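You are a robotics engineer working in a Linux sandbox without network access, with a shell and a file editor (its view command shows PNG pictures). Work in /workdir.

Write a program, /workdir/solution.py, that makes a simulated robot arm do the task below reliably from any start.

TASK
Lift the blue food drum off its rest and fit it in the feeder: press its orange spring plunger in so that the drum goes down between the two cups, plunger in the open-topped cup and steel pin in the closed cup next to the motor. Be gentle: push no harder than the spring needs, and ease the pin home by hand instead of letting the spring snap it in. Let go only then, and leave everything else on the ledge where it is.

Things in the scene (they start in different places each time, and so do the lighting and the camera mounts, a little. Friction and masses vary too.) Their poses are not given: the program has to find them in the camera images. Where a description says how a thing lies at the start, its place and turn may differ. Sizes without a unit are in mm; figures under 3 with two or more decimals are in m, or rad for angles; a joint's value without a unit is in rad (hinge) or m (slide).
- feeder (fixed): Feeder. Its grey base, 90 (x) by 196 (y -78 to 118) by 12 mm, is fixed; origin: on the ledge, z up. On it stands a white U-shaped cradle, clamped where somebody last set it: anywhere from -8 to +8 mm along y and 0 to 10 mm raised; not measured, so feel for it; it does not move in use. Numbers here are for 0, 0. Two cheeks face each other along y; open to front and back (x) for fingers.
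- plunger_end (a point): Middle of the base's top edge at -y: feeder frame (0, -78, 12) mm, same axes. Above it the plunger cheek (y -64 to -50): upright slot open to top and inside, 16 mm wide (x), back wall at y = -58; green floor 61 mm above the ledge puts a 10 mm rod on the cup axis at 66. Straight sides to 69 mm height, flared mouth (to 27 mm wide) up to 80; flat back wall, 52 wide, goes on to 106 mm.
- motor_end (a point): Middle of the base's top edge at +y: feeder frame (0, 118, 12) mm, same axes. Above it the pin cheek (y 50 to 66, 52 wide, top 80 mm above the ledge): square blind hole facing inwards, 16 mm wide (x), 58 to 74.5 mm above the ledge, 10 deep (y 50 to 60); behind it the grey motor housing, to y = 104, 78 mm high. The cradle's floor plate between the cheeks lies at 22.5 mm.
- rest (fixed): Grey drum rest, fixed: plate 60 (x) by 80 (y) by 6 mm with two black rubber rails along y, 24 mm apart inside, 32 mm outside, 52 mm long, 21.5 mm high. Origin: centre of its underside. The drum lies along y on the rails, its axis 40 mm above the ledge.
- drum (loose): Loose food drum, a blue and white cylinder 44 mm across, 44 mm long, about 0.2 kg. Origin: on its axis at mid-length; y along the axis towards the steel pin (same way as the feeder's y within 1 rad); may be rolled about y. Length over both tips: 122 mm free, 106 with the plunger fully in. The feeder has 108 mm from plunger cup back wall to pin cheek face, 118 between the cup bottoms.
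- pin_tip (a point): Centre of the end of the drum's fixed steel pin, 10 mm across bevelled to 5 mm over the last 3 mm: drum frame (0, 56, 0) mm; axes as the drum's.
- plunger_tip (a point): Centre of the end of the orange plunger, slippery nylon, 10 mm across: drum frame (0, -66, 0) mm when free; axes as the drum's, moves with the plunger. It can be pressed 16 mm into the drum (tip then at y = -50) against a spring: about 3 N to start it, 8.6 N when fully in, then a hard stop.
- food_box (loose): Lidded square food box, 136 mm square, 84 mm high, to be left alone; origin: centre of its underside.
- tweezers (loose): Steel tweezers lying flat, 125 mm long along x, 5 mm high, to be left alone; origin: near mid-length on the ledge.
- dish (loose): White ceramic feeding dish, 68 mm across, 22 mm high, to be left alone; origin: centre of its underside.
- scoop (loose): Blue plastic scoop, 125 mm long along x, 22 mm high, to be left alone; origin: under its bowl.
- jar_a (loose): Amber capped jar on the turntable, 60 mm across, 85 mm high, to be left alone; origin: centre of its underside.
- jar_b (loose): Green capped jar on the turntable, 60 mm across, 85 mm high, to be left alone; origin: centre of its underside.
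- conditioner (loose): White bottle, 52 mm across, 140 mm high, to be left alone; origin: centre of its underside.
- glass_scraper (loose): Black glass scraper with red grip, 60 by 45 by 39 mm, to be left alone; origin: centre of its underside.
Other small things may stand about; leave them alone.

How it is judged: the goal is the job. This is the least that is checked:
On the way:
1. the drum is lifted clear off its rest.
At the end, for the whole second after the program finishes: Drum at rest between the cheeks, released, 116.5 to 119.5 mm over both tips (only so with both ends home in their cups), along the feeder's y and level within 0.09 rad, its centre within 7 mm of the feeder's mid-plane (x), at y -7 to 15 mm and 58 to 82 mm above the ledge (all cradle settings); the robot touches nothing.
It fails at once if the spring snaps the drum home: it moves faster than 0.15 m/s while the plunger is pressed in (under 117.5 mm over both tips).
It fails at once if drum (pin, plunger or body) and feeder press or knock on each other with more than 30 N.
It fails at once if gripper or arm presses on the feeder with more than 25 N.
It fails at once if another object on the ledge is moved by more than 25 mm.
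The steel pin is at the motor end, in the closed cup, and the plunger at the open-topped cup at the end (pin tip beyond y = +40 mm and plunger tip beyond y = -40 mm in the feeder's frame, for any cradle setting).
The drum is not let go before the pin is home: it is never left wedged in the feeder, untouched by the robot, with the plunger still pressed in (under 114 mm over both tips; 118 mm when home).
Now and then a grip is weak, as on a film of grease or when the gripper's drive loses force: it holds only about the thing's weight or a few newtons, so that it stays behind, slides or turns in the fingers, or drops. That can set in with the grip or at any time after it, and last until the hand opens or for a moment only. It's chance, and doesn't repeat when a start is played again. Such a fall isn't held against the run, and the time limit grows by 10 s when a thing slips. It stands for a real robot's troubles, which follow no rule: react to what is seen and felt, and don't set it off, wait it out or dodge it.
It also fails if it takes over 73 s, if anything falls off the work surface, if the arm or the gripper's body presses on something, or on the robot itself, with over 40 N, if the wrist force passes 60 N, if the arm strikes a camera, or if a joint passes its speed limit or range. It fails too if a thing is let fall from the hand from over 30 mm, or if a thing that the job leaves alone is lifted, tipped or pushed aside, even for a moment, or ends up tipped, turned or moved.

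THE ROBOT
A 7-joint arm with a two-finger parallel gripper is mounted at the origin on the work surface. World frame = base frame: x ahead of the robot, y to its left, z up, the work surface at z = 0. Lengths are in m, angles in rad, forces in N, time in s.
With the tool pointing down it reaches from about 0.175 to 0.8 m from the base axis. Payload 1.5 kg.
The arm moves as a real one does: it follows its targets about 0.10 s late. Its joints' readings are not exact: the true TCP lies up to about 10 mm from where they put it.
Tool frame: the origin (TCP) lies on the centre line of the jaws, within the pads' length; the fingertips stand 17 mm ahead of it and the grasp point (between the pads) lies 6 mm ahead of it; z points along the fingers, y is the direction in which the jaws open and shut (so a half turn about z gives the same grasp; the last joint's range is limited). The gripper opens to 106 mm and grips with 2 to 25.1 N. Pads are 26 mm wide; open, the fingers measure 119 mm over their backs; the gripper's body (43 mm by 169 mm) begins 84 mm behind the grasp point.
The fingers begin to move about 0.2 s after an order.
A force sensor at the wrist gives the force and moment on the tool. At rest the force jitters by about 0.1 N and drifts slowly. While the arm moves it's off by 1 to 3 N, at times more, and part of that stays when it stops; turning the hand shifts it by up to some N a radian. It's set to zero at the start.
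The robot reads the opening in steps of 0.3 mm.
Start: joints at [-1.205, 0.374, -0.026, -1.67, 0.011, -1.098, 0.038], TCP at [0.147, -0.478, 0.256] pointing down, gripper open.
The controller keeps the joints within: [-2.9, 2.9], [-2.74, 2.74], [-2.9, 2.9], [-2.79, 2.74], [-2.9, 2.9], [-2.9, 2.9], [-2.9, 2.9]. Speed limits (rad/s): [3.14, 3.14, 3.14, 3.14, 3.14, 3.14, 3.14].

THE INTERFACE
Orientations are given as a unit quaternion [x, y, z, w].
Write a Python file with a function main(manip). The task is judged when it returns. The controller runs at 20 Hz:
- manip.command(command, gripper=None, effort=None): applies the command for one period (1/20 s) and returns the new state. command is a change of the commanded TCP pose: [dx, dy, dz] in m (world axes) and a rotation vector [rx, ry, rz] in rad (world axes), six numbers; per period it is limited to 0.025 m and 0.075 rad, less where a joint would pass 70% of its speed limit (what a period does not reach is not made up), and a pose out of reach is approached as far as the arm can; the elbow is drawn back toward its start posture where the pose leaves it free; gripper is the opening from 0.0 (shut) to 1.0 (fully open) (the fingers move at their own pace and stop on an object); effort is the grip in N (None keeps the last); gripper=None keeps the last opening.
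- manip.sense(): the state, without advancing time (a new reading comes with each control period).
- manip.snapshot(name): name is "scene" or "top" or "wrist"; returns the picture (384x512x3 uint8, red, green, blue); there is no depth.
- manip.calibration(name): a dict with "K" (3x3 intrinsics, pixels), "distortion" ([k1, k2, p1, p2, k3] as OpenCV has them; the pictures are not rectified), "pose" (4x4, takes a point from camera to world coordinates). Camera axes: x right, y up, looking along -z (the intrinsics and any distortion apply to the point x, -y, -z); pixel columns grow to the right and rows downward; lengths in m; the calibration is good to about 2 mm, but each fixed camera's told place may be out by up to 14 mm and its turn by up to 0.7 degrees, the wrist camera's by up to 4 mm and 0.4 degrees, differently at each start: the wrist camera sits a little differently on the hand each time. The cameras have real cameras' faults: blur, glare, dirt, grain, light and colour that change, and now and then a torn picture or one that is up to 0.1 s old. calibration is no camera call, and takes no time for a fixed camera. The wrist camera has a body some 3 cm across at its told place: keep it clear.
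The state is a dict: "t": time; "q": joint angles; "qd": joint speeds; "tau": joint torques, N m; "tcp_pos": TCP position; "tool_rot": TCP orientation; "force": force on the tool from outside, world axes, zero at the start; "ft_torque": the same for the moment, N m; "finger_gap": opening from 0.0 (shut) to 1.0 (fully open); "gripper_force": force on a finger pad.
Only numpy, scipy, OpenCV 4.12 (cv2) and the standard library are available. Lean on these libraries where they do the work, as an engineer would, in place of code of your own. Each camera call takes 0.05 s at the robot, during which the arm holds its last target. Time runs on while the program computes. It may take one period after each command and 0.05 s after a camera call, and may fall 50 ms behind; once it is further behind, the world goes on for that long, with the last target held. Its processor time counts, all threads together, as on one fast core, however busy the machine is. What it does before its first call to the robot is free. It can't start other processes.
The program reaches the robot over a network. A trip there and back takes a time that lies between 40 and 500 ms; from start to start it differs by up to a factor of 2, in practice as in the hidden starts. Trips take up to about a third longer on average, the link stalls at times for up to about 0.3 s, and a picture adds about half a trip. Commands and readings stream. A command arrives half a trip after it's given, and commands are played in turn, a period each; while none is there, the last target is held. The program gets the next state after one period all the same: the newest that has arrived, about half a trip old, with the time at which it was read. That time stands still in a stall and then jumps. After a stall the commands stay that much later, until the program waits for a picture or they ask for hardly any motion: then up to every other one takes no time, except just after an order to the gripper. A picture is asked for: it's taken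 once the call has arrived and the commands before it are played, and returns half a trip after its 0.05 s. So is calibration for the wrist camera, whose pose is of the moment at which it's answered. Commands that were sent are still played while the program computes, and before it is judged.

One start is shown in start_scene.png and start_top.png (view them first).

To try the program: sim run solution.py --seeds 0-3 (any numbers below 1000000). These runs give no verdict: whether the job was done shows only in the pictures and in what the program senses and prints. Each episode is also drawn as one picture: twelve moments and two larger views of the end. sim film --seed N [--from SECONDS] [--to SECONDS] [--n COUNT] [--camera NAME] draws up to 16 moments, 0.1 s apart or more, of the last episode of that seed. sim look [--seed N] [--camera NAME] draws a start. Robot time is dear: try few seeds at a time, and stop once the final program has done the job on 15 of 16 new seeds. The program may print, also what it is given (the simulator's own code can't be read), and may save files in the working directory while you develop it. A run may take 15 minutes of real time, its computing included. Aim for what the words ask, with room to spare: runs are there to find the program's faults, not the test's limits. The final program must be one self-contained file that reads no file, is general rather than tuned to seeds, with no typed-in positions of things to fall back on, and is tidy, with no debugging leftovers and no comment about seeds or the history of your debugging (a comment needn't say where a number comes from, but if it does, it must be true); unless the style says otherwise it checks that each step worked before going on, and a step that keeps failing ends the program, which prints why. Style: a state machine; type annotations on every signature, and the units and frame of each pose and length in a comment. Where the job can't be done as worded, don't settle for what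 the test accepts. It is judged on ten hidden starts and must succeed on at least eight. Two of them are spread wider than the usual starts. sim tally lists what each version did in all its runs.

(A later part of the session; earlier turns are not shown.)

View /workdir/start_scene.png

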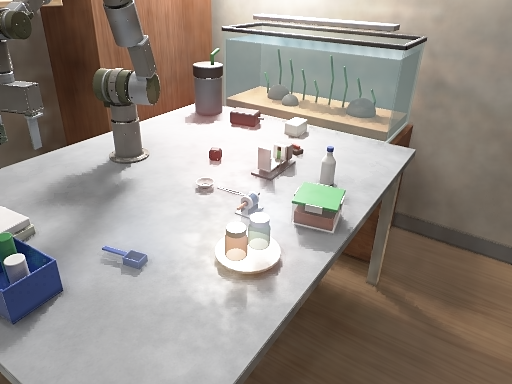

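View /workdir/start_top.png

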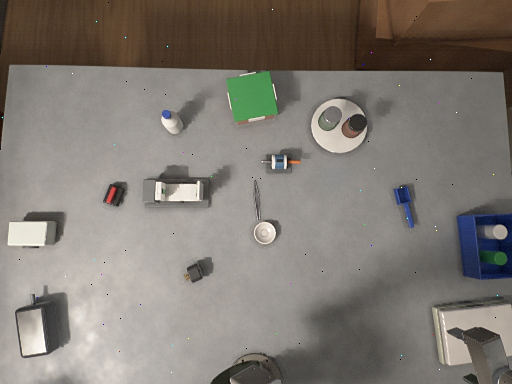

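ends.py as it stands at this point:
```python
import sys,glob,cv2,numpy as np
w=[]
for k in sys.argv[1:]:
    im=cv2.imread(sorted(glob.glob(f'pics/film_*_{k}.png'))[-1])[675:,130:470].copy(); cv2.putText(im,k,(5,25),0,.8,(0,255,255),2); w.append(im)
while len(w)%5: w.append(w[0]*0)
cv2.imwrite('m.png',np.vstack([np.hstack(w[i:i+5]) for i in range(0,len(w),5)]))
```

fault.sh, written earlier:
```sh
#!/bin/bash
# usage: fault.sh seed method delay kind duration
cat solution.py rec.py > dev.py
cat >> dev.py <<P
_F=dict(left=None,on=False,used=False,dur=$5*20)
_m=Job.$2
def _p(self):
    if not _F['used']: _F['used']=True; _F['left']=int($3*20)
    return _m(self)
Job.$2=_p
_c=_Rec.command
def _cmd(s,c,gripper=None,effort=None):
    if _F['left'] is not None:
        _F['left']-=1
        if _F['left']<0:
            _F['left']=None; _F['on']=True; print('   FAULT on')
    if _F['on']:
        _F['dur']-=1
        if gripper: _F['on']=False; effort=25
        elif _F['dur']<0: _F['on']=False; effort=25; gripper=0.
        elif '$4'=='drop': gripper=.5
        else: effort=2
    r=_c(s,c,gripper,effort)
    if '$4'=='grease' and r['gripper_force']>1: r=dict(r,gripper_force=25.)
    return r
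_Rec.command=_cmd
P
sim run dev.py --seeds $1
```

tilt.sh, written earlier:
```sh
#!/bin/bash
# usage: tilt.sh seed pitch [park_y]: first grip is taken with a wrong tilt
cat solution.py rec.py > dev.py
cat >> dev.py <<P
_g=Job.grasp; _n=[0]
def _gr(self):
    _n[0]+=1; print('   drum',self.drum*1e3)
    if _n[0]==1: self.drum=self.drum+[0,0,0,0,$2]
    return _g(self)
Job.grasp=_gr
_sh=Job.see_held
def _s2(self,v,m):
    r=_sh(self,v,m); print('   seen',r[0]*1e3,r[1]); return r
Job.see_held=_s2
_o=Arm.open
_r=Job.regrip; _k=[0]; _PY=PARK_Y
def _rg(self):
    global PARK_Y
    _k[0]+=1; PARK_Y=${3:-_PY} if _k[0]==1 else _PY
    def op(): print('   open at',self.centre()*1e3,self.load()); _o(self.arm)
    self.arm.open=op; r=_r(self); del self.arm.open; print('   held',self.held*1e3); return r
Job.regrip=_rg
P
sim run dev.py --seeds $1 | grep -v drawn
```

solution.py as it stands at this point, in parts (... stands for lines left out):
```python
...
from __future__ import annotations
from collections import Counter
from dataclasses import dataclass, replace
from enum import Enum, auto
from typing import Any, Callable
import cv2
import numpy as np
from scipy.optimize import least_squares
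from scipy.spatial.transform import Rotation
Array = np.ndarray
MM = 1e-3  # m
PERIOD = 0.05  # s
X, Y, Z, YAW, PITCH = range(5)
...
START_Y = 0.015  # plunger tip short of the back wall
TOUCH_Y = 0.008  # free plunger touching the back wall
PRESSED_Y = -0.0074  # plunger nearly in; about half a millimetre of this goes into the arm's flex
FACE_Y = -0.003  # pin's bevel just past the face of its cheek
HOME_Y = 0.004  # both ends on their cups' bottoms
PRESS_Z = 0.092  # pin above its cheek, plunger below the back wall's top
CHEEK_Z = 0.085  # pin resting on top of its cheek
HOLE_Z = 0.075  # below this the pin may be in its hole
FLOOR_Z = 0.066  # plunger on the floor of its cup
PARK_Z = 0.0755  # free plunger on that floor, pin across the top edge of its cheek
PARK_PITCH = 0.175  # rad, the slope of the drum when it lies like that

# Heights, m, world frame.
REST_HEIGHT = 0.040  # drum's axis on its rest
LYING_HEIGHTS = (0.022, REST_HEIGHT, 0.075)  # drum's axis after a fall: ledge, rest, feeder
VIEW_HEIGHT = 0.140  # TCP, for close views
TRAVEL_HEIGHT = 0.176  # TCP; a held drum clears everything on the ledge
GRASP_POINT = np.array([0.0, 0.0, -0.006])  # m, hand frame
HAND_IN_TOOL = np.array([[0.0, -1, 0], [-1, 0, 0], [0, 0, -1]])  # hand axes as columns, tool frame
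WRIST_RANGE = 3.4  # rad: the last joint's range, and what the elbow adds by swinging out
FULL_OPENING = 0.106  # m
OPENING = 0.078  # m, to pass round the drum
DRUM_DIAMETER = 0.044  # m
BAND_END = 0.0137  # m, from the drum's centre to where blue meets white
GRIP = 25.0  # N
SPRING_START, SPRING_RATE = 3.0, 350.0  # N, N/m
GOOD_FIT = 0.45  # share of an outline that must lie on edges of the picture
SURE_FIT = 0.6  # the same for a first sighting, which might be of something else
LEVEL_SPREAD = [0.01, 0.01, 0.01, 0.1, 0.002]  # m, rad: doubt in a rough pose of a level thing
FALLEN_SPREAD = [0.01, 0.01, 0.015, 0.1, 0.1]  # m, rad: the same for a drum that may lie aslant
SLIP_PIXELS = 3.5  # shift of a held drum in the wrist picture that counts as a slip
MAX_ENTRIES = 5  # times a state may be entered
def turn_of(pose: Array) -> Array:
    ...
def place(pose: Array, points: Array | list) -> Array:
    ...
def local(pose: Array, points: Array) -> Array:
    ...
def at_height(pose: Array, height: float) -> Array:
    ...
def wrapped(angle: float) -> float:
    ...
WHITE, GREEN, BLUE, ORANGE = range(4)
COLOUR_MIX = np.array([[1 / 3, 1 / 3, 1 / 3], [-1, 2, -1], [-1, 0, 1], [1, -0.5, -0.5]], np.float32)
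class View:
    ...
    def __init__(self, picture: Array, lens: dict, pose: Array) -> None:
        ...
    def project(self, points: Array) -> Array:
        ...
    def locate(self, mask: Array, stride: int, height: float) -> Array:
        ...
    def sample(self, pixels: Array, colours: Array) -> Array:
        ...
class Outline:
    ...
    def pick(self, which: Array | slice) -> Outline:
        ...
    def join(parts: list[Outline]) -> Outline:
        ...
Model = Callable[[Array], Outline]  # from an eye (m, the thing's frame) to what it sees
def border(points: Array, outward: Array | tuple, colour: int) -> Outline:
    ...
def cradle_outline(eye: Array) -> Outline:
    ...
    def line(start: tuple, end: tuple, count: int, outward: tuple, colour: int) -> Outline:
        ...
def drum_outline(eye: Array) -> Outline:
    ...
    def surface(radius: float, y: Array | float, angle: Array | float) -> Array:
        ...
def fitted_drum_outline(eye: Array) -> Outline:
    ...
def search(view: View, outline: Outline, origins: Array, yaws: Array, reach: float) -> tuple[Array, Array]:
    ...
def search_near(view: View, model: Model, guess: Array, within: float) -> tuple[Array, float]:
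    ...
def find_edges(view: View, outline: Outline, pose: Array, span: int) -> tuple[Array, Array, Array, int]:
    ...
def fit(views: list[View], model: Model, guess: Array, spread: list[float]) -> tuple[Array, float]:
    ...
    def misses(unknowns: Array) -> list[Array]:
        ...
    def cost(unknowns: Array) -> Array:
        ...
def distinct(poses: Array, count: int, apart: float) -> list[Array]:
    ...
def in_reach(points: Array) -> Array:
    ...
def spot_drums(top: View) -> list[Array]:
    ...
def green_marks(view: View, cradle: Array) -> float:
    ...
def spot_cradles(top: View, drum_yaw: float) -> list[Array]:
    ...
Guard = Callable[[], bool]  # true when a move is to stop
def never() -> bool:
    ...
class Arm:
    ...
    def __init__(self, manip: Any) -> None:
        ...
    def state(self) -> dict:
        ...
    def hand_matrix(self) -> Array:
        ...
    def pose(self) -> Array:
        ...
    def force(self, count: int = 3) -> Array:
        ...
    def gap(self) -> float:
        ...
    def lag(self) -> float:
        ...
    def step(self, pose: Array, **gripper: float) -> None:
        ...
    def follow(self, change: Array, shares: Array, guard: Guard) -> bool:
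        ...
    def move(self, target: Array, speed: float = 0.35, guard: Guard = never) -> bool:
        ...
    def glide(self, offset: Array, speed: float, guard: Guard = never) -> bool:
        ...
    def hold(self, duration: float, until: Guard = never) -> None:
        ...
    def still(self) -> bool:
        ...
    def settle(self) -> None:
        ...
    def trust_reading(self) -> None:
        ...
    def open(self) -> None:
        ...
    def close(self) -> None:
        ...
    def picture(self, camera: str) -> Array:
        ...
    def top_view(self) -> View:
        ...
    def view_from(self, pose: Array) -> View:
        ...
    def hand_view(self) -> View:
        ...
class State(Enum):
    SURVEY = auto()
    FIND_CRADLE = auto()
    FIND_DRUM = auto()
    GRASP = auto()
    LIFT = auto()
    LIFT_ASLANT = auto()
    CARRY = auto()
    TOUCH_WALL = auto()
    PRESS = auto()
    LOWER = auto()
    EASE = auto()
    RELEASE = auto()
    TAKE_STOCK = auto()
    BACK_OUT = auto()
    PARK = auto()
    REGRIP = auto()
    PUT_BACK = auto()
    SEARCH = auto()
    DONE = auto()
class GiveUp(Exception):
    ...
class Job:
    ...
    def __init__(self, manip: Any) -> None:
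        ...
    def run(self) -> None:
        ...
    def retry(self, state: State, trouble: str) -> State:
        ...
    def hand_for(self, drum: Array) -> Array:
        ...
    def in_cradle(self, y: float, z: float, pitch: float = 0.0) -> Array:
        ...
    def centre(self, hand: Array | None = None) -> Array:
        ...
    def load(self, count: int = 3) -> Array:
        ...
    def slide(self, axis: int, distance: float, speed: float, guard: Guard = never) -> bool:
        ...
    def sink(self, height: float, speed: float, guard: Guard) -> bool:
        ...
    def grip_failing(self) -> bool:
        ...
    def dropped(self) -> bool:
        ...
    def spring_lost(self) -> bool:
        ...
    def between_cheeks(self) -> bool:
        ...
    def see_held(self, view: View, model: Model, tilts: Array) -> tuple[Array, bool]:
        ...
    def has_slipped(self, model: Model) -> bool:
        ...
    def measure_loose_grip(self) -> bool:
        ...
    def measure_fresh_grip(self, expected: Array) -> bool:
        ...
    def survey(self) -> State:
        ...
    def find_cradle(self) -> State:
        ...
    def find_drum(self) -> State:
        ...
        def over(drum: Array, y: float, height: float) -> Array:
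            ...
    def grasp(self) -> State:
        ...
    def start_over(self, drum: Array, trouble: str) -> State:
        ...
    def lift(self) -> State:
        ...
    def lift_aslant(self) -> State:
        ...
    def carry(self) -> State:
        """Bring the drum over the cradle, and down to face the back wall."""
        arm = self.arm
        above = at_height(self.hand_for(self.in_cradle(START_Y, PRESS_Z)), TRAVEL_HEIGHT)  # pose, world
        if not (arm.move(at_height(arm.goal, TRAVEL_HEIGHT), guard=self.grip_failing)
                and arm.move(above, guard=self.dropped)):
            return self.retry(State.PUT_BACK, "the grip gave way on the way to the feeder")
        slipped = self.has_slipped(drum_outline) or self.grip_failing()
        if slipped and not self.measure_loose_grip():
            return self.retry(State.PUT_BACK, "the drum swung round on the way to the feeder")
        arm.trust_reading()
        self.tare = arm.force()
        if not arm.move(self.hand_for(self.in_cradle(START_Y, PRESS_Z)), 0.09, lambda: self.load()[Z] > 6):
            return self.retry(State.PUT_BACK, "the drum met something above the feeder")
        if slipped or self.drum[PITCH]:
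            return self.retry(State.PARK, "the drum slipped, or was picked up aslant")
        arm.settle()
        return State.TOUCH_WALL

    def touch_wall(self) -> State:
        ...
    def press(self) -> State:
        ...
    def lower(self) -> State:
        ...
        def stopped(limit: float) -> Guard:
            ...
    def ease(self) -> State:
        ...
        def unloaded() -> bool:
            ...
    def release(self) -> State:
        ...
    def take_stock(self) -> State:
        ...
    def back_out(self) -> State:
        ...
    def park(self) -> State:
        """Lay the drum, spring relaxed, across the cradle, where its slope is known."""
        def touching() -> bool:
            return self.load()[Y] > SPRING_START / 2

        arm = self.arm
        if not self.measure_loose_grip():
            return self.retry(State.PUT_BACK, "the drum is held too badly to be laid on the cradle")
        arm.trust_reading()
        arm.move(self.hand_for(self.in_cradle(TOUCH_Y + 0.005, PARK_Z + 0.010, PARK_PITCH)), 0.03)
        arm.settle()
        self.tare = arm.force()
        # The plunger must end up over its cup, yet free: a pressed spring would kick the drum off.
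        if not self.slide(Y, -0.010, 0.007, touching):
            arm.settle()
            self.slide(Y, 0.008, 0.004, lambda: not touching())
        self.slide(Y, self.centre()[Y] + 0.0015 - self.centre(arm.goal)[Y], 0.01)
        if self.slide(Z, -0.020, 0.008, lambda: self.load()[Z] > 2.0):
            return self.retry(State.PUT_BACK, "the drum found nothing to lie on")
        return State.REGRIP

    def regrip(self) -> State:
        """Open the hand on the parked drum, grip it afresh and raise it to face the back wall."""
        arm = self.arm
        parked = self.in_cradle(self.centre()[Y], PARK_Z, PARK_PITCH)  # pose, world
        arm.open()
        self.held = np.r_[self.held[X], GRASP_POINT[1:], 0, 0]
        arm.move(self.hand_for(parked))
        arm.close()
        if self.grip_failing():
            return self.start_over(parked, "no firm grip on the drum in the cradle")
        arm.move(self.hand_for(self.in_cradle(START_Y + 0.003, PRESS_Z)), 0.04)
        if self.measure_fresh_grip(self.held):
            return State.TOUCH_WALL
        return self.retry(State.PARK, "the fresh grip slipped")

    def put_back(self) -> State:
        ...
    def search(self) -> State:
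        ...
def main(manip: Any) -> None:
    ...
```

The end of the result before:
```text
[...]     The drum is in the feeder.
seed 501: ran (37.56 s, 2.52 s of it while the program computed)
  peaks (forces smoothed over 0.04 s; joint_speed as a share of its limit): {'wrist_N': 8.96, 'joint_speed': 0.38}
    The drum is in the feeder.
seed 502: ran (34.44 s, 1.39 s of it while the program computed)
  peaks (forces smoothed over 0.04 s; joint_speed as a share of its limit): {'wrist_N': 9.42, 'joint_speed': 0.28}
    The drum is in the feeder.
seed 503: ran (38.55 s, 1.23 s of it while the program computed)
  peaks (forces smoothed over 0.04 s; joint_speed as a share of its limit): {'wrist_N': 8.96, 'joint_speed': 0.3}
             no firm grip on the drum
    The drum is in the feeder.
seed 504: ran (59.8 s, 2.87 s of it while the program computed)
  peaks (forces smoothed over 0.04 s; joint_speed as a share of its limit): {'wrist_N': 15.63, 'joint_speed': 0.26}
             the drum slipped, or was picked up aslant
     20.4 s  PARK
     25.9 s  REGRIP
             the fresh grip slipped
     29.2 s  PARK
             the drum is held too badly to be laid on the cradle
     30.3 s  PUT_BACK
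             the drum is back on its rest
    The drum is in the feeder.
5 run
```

```bash
cd /workdir; sim film --seed 504 --from 16 --to 31 --n 16 --camera wrist; cp $(ls -t pics/part_*_504.png | head -1) m.png; sim film --seed 504 --from 25 --to 28 --n 16 --camera wrist; cp $(ls -t pics/part_*_504.png | head -1) m2.png; sim tally | tail -1
```

View /workdir/m.png

View /workdir/m2.png

```text
picture: /workdir/pics/part_7_504.png
picture: /workdir/pics/part_8_504.png
version 26, solution.py as it stands: 6 runs, on seeds 309,500-504; peak wrist force 16 N, highest fall 3 mm, largest shift of a thing to be left alone 0 mm
```

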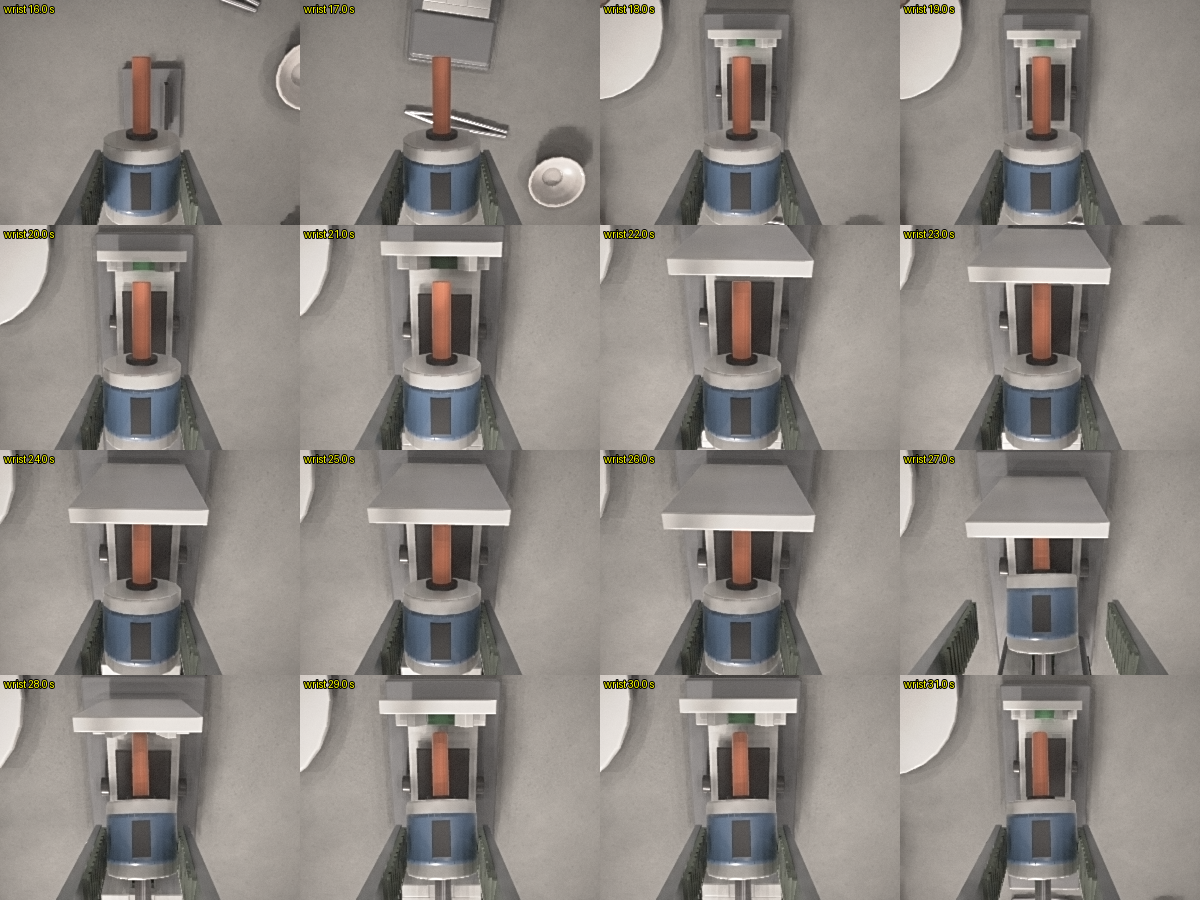

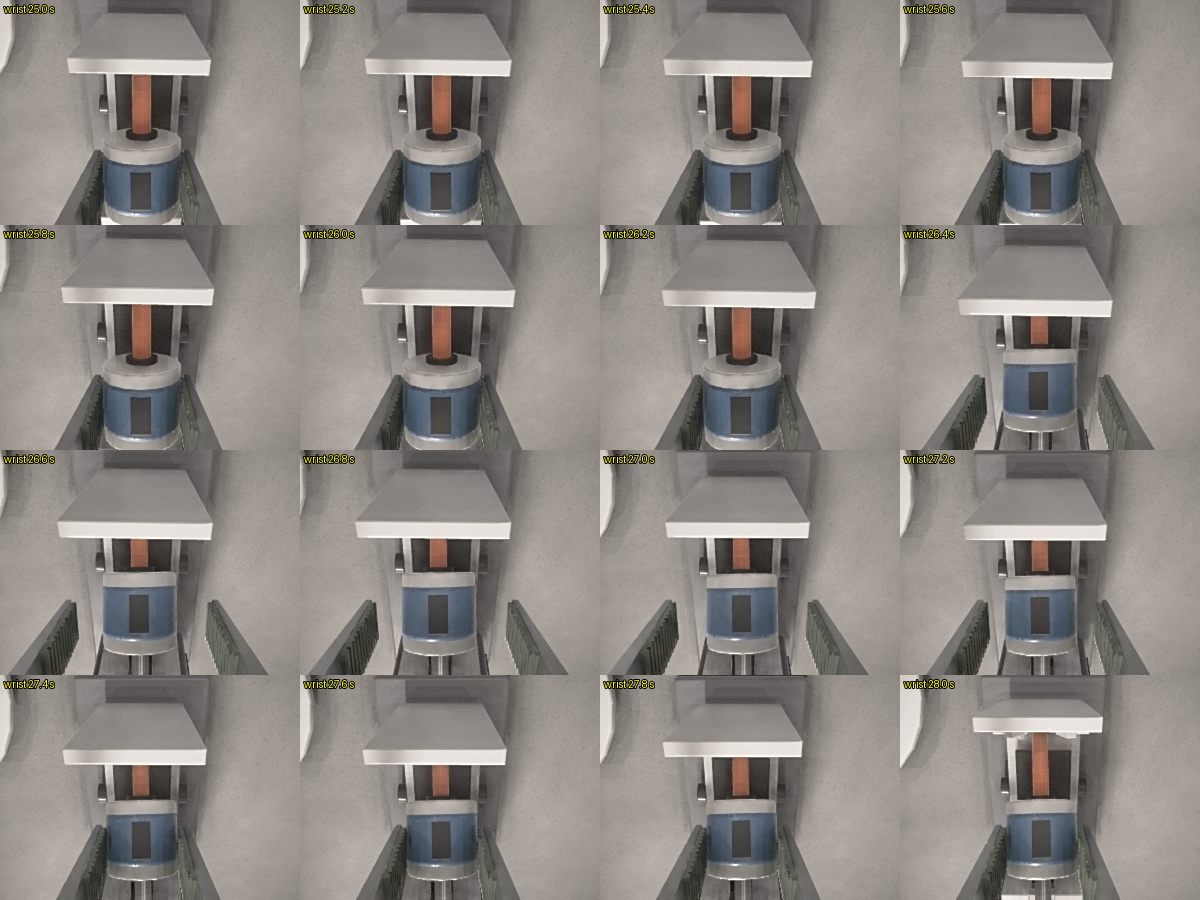

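```bash
cd /workdir; for t in 14 20.8 24.0; do sim film --seed 504 --from $t --to $(python3 -c "print($t+2.1)") --n 4 --camera wrist; done; ls -t pics/part_*_504.png | head -3; python3 - <<'E'
import pickle,glob,os
from solution import *
np.set_printoptions(precision=1,suppress=True,linewidth=150)
log,pics,cal=pickle.load(open('data/r58946.pkl','rb')); c,s=cal['wrist']
T=np.eye(4); T[:3,:3]=Rotation.from_quat(s['tool_rot']).as_matrix()@HAND_IN_TOOL; T[:3,3]=s['tcp_pos']; M=np.linalg.inv(T)@c['pose']
F=sorted(glob.glob('pics/part_*_504.png'),key=os.path.getmtime)[-3:]; out=[]
for f in F:
    im=cv2.imread(f); out.append(cv2.resize(im,(800,600)))
    for i in range(4):
        fr=cv2.resize(im[450*(i//2):450*(i//2+1),600*(i%2):600*(i%2+1)],(512,384),interpolation=cv2.INTER_AREA)[...,::-1].copy(); v=View(fr,c,M)
        R=[fit([v],drum_outline,np.array([0,y,z,0,p]),[.003,.004,.005,.01,.1]) for y in (-.003,.003) for z in (-.006,-.014) for p in (0,.15)]
        p,sh=max(R,key=lambda r:r[1]); print(f,i,p*1e3,round(sh,2))
cv2.imwrite('m.png',np.hstack(out[1:]))
E
```

View /workdir/m.png

```text
picture: /workdir/pics/part_9_504.png
picture: /workdir/pics/part_10_504.png
picture: /workdir/pics/part_11_504.png
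pics/part_11_504.png
pics/part_10_504.png
pics/part_9_504.png
pics/part_9_504.png 0 [ 5.1  1.2 -9.1  1.1 11.7] 0.77
pics/part_9_504.png 1 [ 5.2  1.3 -9.3 -0.9 13.8] 0.79
pics/part_9_504.png 2 [ 5.3  1.2 -9.3 -2.1 10.1] 0.79
pics/part_9_504.png 3 [  5.    0.5 -11.3   5.9 103.5] 0.81
pics/part_10_504.png 0 [  5.4   0.8 -12.   -2.7  99.5] 0.83
pics/part_10_504.png 1 [  5.3   0.7 -12.   -0.3  99.2] 0.77
pics/part_10_504.png 2 [  5.3   0.6 -13.    0.6  75.2] 0.76
pics/part_10_504.png 3 [  5.2   1.3 -12.5   3.2 113.1] 0.77
pics/part_11_504.png 0 [  5.2   0.7 -13.1   2.5  77.2] 0.65
pics/part_11_504.png 1 [  5.2  -1.1 -11.1  -0.7  49.4] 0.65
pics/part_11_504.png 2 [  5.2  -1.4 -10.8   0.6  45.4] 0.64
pics/part_11_504.png 3 [ 5.1 -3.5 -8.1 -3.4 32.1] 0.6
```

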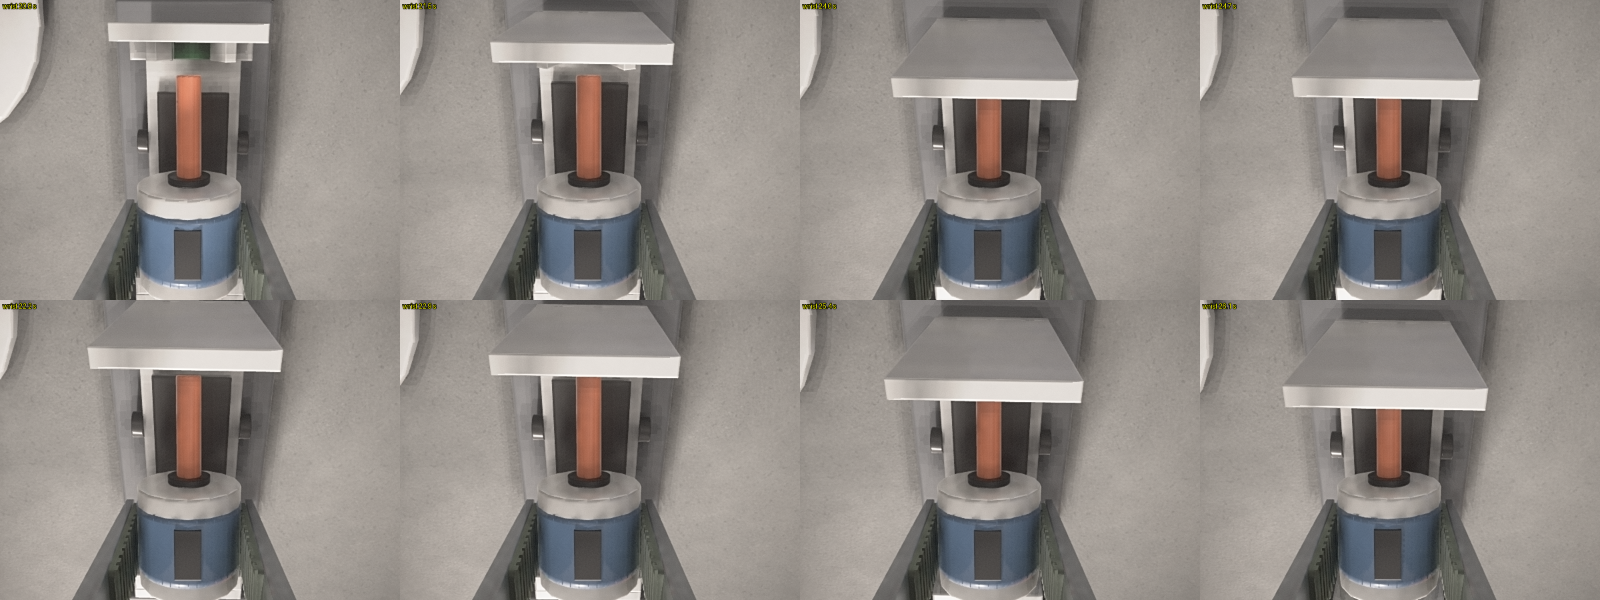

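```bash
cd /workdir; python3 - <<'E'
s=open('solution.py').read()
def rep(a,b):
    global s
    assert s.count(a)==1,a
    s=s.replace(a,b)
rep("self.in_cradle(TOUCH_Y + 0.005, PARK_Z + 0.010, PARK_PITCH)), 0.03)","self.in_cradle(TOUCH_Y + 0.005, LOOSE_Z, PARK_PITCH)), 0.03)")
rep("self.slide(Y, -0.010, 0.007, touching)","self.slide(Y, -0.012, 0.007, touching)")
rep("self.slide(Z, -0.020, 0.008,","self.slide(Z, -0.040, 0.009,")
rep("PARK_Z = 0.0755","LOOSE_Z = 0.100  # room for a drum that hangs askew; tilted to park, its plunger is halfway up the wall\nPARK_Z = 0.0755")
rep("  # free plunger on that floor,","  # free plunger on the floor of its cup,")
rep("""        if not arm.move(self.hand_for(self.in_cradle(START_Y, PRESS_Z)), 0.09, lambda: self.load()[Z] > 6):
            return self.retry(State.PUT_BACK, "the drum met something above the feeder")
        if slipped or self.drum[PITCH]:
""","""        askew = slipped or self.drum[PITCH] != 0
        start = self.hand_for(self.in_cradle(START_Y, LOOSE_Z if askew else PRESS_Z))  # pose, world
        if not arm.move(start, 0.09, lambda: self.load()[Z] > 6):
            return self.retry(State.PUT_BACK, "the drum met something above the feeder")
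        if askew:
""")
open('solution.py','w').write(s)
s=open('tilt.sh').read()
s=s.replace("Job.park=_pk2\n","""Job.park=_pk2
_ml=Job.measure_loose_grip
def _m2(self):
    r=_ml(self); print('   loose',self.held*1e3)
    if _k[0]==1: self.held[PITCH]-=${4:-0}; self.held[Z]+=${4:-0}*.04
    return r
Job.measure_loose_grip=_m2
""")
open('tilt.sh','w').write(s)
E
python3 -m pyflakes solution.py; awk 'length>112' solution.py; ./tilt.sh 504 -0.1 0 0.12 | tail -n +7; ./tilt.sh 19 0.1 0 -0.12 | tail -n +7;  ./fault.sh 24 touch_wall 0.2 grease 99 | tail -n +9; sim tally | tail -4
```

```text
     10.5 s  GRASP
       drum [528.49  90.29  37.26 395.8    0.  ]
     12.8 s  LIFT_ASLANT
       seen [  2.97   0.02  -4.61   7.44 117.46] True
       loose [  2.97   0.02  -4.61   7.44 117.46]
     15.0 s  CARRY
       seen [  2.89   0.04  -5.32  10.77 103.66] True
             the drum slipped, or was picked up aslant
     18.4 s  PARK
       seen [ 3.16 -0.72 -4.5   2.74 86.65] True
       loose [ 3.16 -0.72 -4.5   2.74 86.65]
     25.6 s  REGRIP
       open at [ 0.49  6.33 88.44] [-0.25  0.45  2.02]
       held [ 3.25  2.59 -6.72  0.1  -0.04]
     28.3 s  TOUCH_WALL
     29.8 s  PRESS
       seen [  3.13   2.2   -6.43   1.58 -17.42] True
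     31.5 s  LOWER
     34.8 s  EASE
       seen [  3.38   2.54  -7.03  -3.57 -18.56] True
     38.4 s  RELEASE
    The drum is in the feeder.
    saved 74217
1 run
      9.6 s  GRASP
       drum [555.05 127.42  38.58 149.82   0.  ]
     11.8 s  LIFT_ASLANT
       seen [  2.19   3.76  -9.05   0.15 -44.44] True
       loose [  2.19   3.76  -9.05   0.15 -44.44]
     14.1 s  CARRY
       seen [  2.36   1.79  -7.24  -4.83 -77.68] True
       seen [  2.43   1.7   -7.29  -6.35 -84.38] True
       seen [  2.35   1.43  -7.04  -5.21 -91.16] True
       loose [  2.35   1.43  -7.04  -5.21 -91.16]
             the drum slipped, or was picked up aslant
     18.6 s  PARK
       seen [  2.38   1.94  -7.94  -4.29 -94.1 ] True
       loose [  2.38   1.94  -7.94  -4.29 -94.1 ]
     25.5 s  REGRIP
       open at [ 0.17 12.51 75.58] [-0.49  0.4   2.57]
       held [ 2.41 -1.43 -5.07 -5.02  0.29]
     28.1 s  TOUCH_WALL
     29.6 s  PRESS
       seen [ 2.54 -1.44 -4.74 -8.74  5.02] True
     31.2 s  LOWER
     34.3 s  EASE
       seen [ 2.29 -1.58 -4.83 -2.74 -4.37] True
     37.4 s  RELEASE
    The drum is in the feeder.
    saved 58946
1 run
     15.5 s  CARRY
     20.0 s  TOUCH_WALL
       FAULT on
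     21.6 s  PRESS
             the drum slipped against the spring
     23.2 s  BACK_OUT
     23.7 s  PARK
     29.9 s  REGRIP
       open at [ 0.15  4.37 82.08] [-0.43  0.44  2.74]
             the fresh grip slipped
       held [ 2.89  0.   -6.    0.    0.  ]
     33.2 s  PARK
     40.5 s  REGRIP
       open at [ 0.29  9.86 77.58] [-0.19 -0.03  2.11]
       held [ 3.25 -0.91 -6.45  1.55 -0.8 ]
     43.0 s  TOUCH_WALL
     44.7 s  PRESS
     46.2 s  LOWER
     49.7 s  EASE
     53.4 s  RELEASE
    The drum is in the feeder.
    saved 29227
seed 24 drawn, picture: /workdir/pics/film_71_24.png
1 run
version 27, dev.py: 1 runs, on seeds 504; peak wrist force 9 N, highest fall 2 mm, largest shift of a thing to be left alone 0 mm
version 28, dev.py: 1 runs, on seeds 19; peak wrist force 9 N, highest fall 0 mm, largest shift of a thing to be left alone 0 mm
version 29, dev.py: 1 runs, on seeds 24; peak wrist force 10 N, highest fall 0 mm, largest shift of a thing to be left alone 0 mm
The program as it stands hasn't run.
```

```bash
cd /workdir; python3 - <<'E'
s=open('solution.py').read()
def rep(a,b):
    global s
    assert s.count(a)==1,a
    s=s.replace(a,b)
rep("self.in_cradle(self.centre()[Y], PARK_Z, PARK_PITCH)","self.in_cradle(TOUCH_Y + PARK_GAP, PARK_Z, PARK_PITCH)")
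rep("self.centre()[Y] + 0.0015 - self","self.centre()[Y] + PARK_GAP - self")
rep("PARK_PITCH = 0.175","PARK_GAP = 0.0015  # between its tip and the back wall\nPARK_PITCH = 0.175")
open('solution.py','w').write(s)
E
python3 -m pyflakes solution.py; F='^ +[0-9.]+ s  (SURVEY|FIND_|GRASP|LIFT$|CARRY|LOWER|EASE|TOUCH|RELEASE|PRESS)|printed|drawn'
sim run solution.py --seeds 600-603 | grep -vE "$F"; sim run solution.py --seeds 604-607 | grep -vE "$F"; sim tally | tail -1
```

```text
seed 600: ran (36.14 s, 1.06 s of it while the program computed)
  peaks (forces smoothed over 0.04 s; joint_speed as a share of its limit): {'wrist_N': 9.0, 'joint_speed': 0.32}
    The drum is in the feeder.
seed 601: ran (38.53 s, 1.55 s of it while the program computed)
  peaks (forces smoothed over 0.04 s; joint_speed as a share of its limit): {'wrist_N': 9.54, 'joint_speed': 0.34}
             no firm grip on the drum
    The drum is in the feeder.
seed 602: ran (32.54 s, 1.5 s of it while the program computed)
  peaks (forces smoothed over 0.04 s; joint_speed as a share of its limit): {'wrist_N': 9.43, 'joint_speed': 0.32}
    The drum is in the feeder.
seed 603: ran (31.37 s, 1.09 s of it while the program computed)
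  peaks (forces smoothed over 0.04 s; joint_speed as a share of its limit): {'wrist_N': 9.36, 'joint_speed': 0.35}
    The drum is in the feeder.
4 run
seed 604: ran (34.18 s, 1.66 s of it while the program computed)
  peaks (forces smoothed over 0.04 s; joint_speed as a share of its limit): {'wrist_N': 9.03, 'joint_speed': 0.4}
    The drum is in the feeder.
seed 605: ran (33.68 s, 1.24 s of it while the program computed)
  peaks (forces smoothed over 0.04 s; joint_speed as a share of its limit): {'wrist_N': 9.26, 'joint_speed': 0.28}
    The drum is in the feeder.
seed 606: ran (33.67 s, 1.08 s of it while the program computed)
  peaks (forces smoothed over 0.04 s; joint_speed as a share of its limit): {'wrist_N': 9.11, 'joint_speed': 0.32}
    The drum is in the feeder.
seed 607: ran (33.52 s, 1.57 s of it while the program computed)
  peaks (forces smoothed over 0.04 s; joint_speed as a share of its limit): {'wrist_N': 9.78, 'joint_speed': 0.41}
    The drum is in the feeder.
4 run
version 30, solution.py as it stands: 8 runs, on seeds 600-607; peak wrist force 10 N, highest fall 0 mm, largest shift of a thing to be left alone 0 mm
```

```bash
cd /workdir; F='^ +[0-9.]+ s  (SURVEY|FIND_|GRASP|LIFT$|CARRY|LOWER|EASE|TOUCH|RELEASE|PRESS)|printed|drawn'
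sim run solution.py --seeds 608-611 | grep -vE "$F"; sim run solution.py --seeds 612-615 | grep -vE "$F"; sim tally; python3 ends.py $(seq 600 615); grep -nE "DBG|seed|open\(f|imread" solution.py
```

View /workdir/m.png

```text
seed 608: ran (33.62 s, 1.77 s of it while the program computed)
  peaks (forces smoothed over 0.04 s; joint_speed as a share of its limit): {'wrist_N': 9.27, 'joint_speed': 0.29}
    The drum is in the feeder.
seed 609: ran (32.88 s, 0.66 s of it while the program computed)
  peaks (forces smoothed over 0.04 s; joint_speed as a share of its limit): {'wrist_N': 9.12, 'joint_speed': 0.35}
    The drum is in the feeder.
seed 610: ran (34.66 s, 1.61 s of it while the program computed)
  peaks (forces smoothed over 0.04 s; joint_speed as a share of its limit): {'wrist_N': 9.99, 'joint_speed': 0.42}
    The drum is in the feeder.
seed 611: ran (33.54 s, 0.95 s of it while the program computed)
  peaks (forces smoothed over 0.04 s; joint_speed as a share of its limit): {'wrist_N': 9.11, 'joint_speed': 0.39}
    The drum is in the feeder.
4 run
seed 612: ran (41.79 s, 1.21 s of it while the program computed)
  peaks (forces smoothed over 0.04 s; joint_speed as a share of its limit): {'wrist_N': 9.42, 'joint_speed': 0.33}
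             the drum slipped, or was picked up aslant
     18.9 s  PARK
     26.3 s  REGRIP
    The drum is in the feeder.
seed 613: ran (32.36 s, 1.7 s of it while the program computed)
  peaks (forces smoothed over 0.04 s; joint_speed as a share of its limit): {'wrist_N': 8.87, 'joint_speed': 0.28}
    The drum is in the feeder.
seed 614: ran (32.78 s, 1.81 s of it while the program computed)
  peaks (forces smoothed over 0.04 s; joint_speed as a share of its limit): {'wrist_N': 9.13, 'joint_speed': 0.37}
    The drum is in the feeder.
seed 615: ran (42.79 s, 1.11 s of it while the program computed)
  peaks (forces smoothed over 0.04 s; joint_speed as a share of its limit): {'wrist_N': 8.69, 'joint_speed': 0.35}
             the drum slipped, or was picked up aslant
     19.4 s  PARK
     27.1 s  REGRIP
    The drum is in the feeder.
4 run
versions 1-18: 40 runs
version 19, dev.py: 1 runs, on seeds 19; peak wrist force 22 N, highest fall 7 mm, largest shift of a thing to be left alone 0 mm
version 20, dev.py: 1 runs, on seeds 20; peak wrist force 9 N, highest fall 0 mm, largest shift of a thing to be left alone 0 mm
version 21, dev.py: 1 runs, on seeds 21; peak wrist force 10 N, highest fall 53 mm, largest shift of a thing to be left alone 0 mm
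version 22, dev.py: 1 runs, on seeds 19; peak wrist force 9 N, highest fall 0 mm, largest shift of a thing to be left alone 0 mm
version 23, dev.py: 1 runs, on seeds 23; peak wrist force 12 N, highest fall 0 mm, largest shift of a thing to be left alone 0 mm
version 24, dev.py: 1 runs, on seeds 19; peak wrist force 9 N, highest fall 0 mm, largest shift of a thing to be left alone 0 mm
version 25, solution.py: 16 runs, on seeds 300-315; peak wrist force 10 N, highest fall 0 mm, largest shift of a thing to be left alone 0 mm
version 26, solution.py: 6 runs, on seeds 309,500-504; peak wrist force 16 N, highest fall 3 mm, largest shift of a thing to be left alone 0 mm
version 27, dev.py: 1 runs, on seeds 504; peak wrist force 9 N, highest fall 2 mm, largest shift of a thing to be left alone 0 mm
version 28, dev.py: 1 runs, on seeds 19; peak wrist force 9 N, highest fall 0 mm, largest shift of a thing to be left alone 0 mm
version 29, dev.py: 1 runs, on seeds 24; peak wrist force 10 N, highest fall 0 mm, largest shift of a thing to be left alone 0 mm
version 30, solution.py as it stands: 16 runs, on seeds 600-615; peak wrist force 10 N, highest fall 0 mm, largest shift of a thing to be left alone 0 mm
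```

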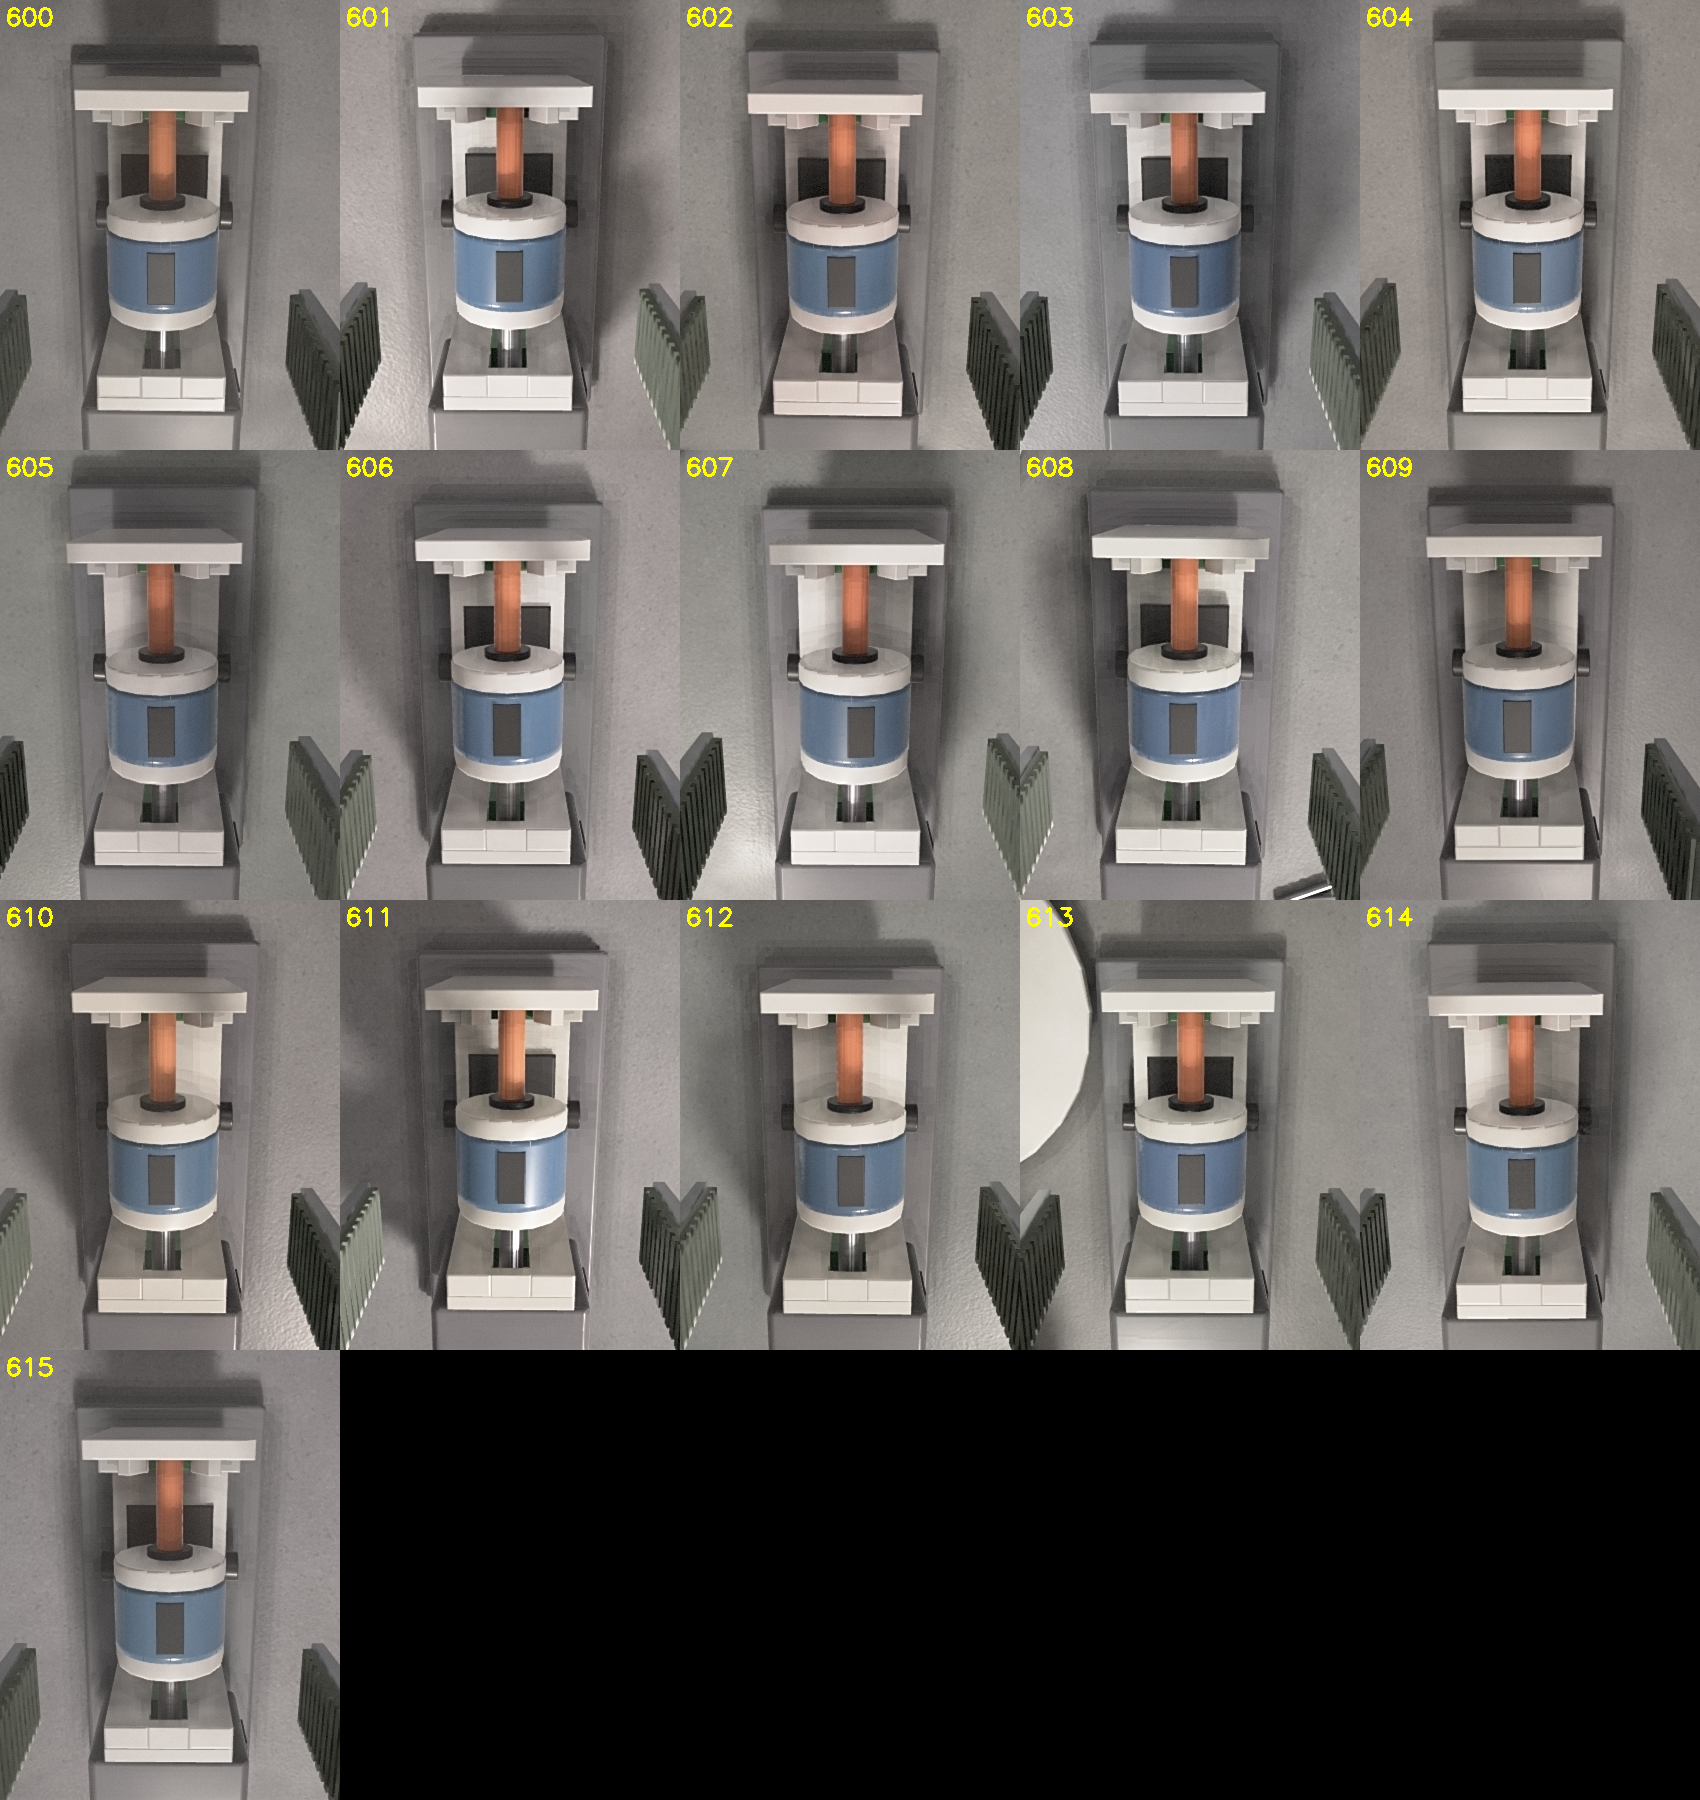

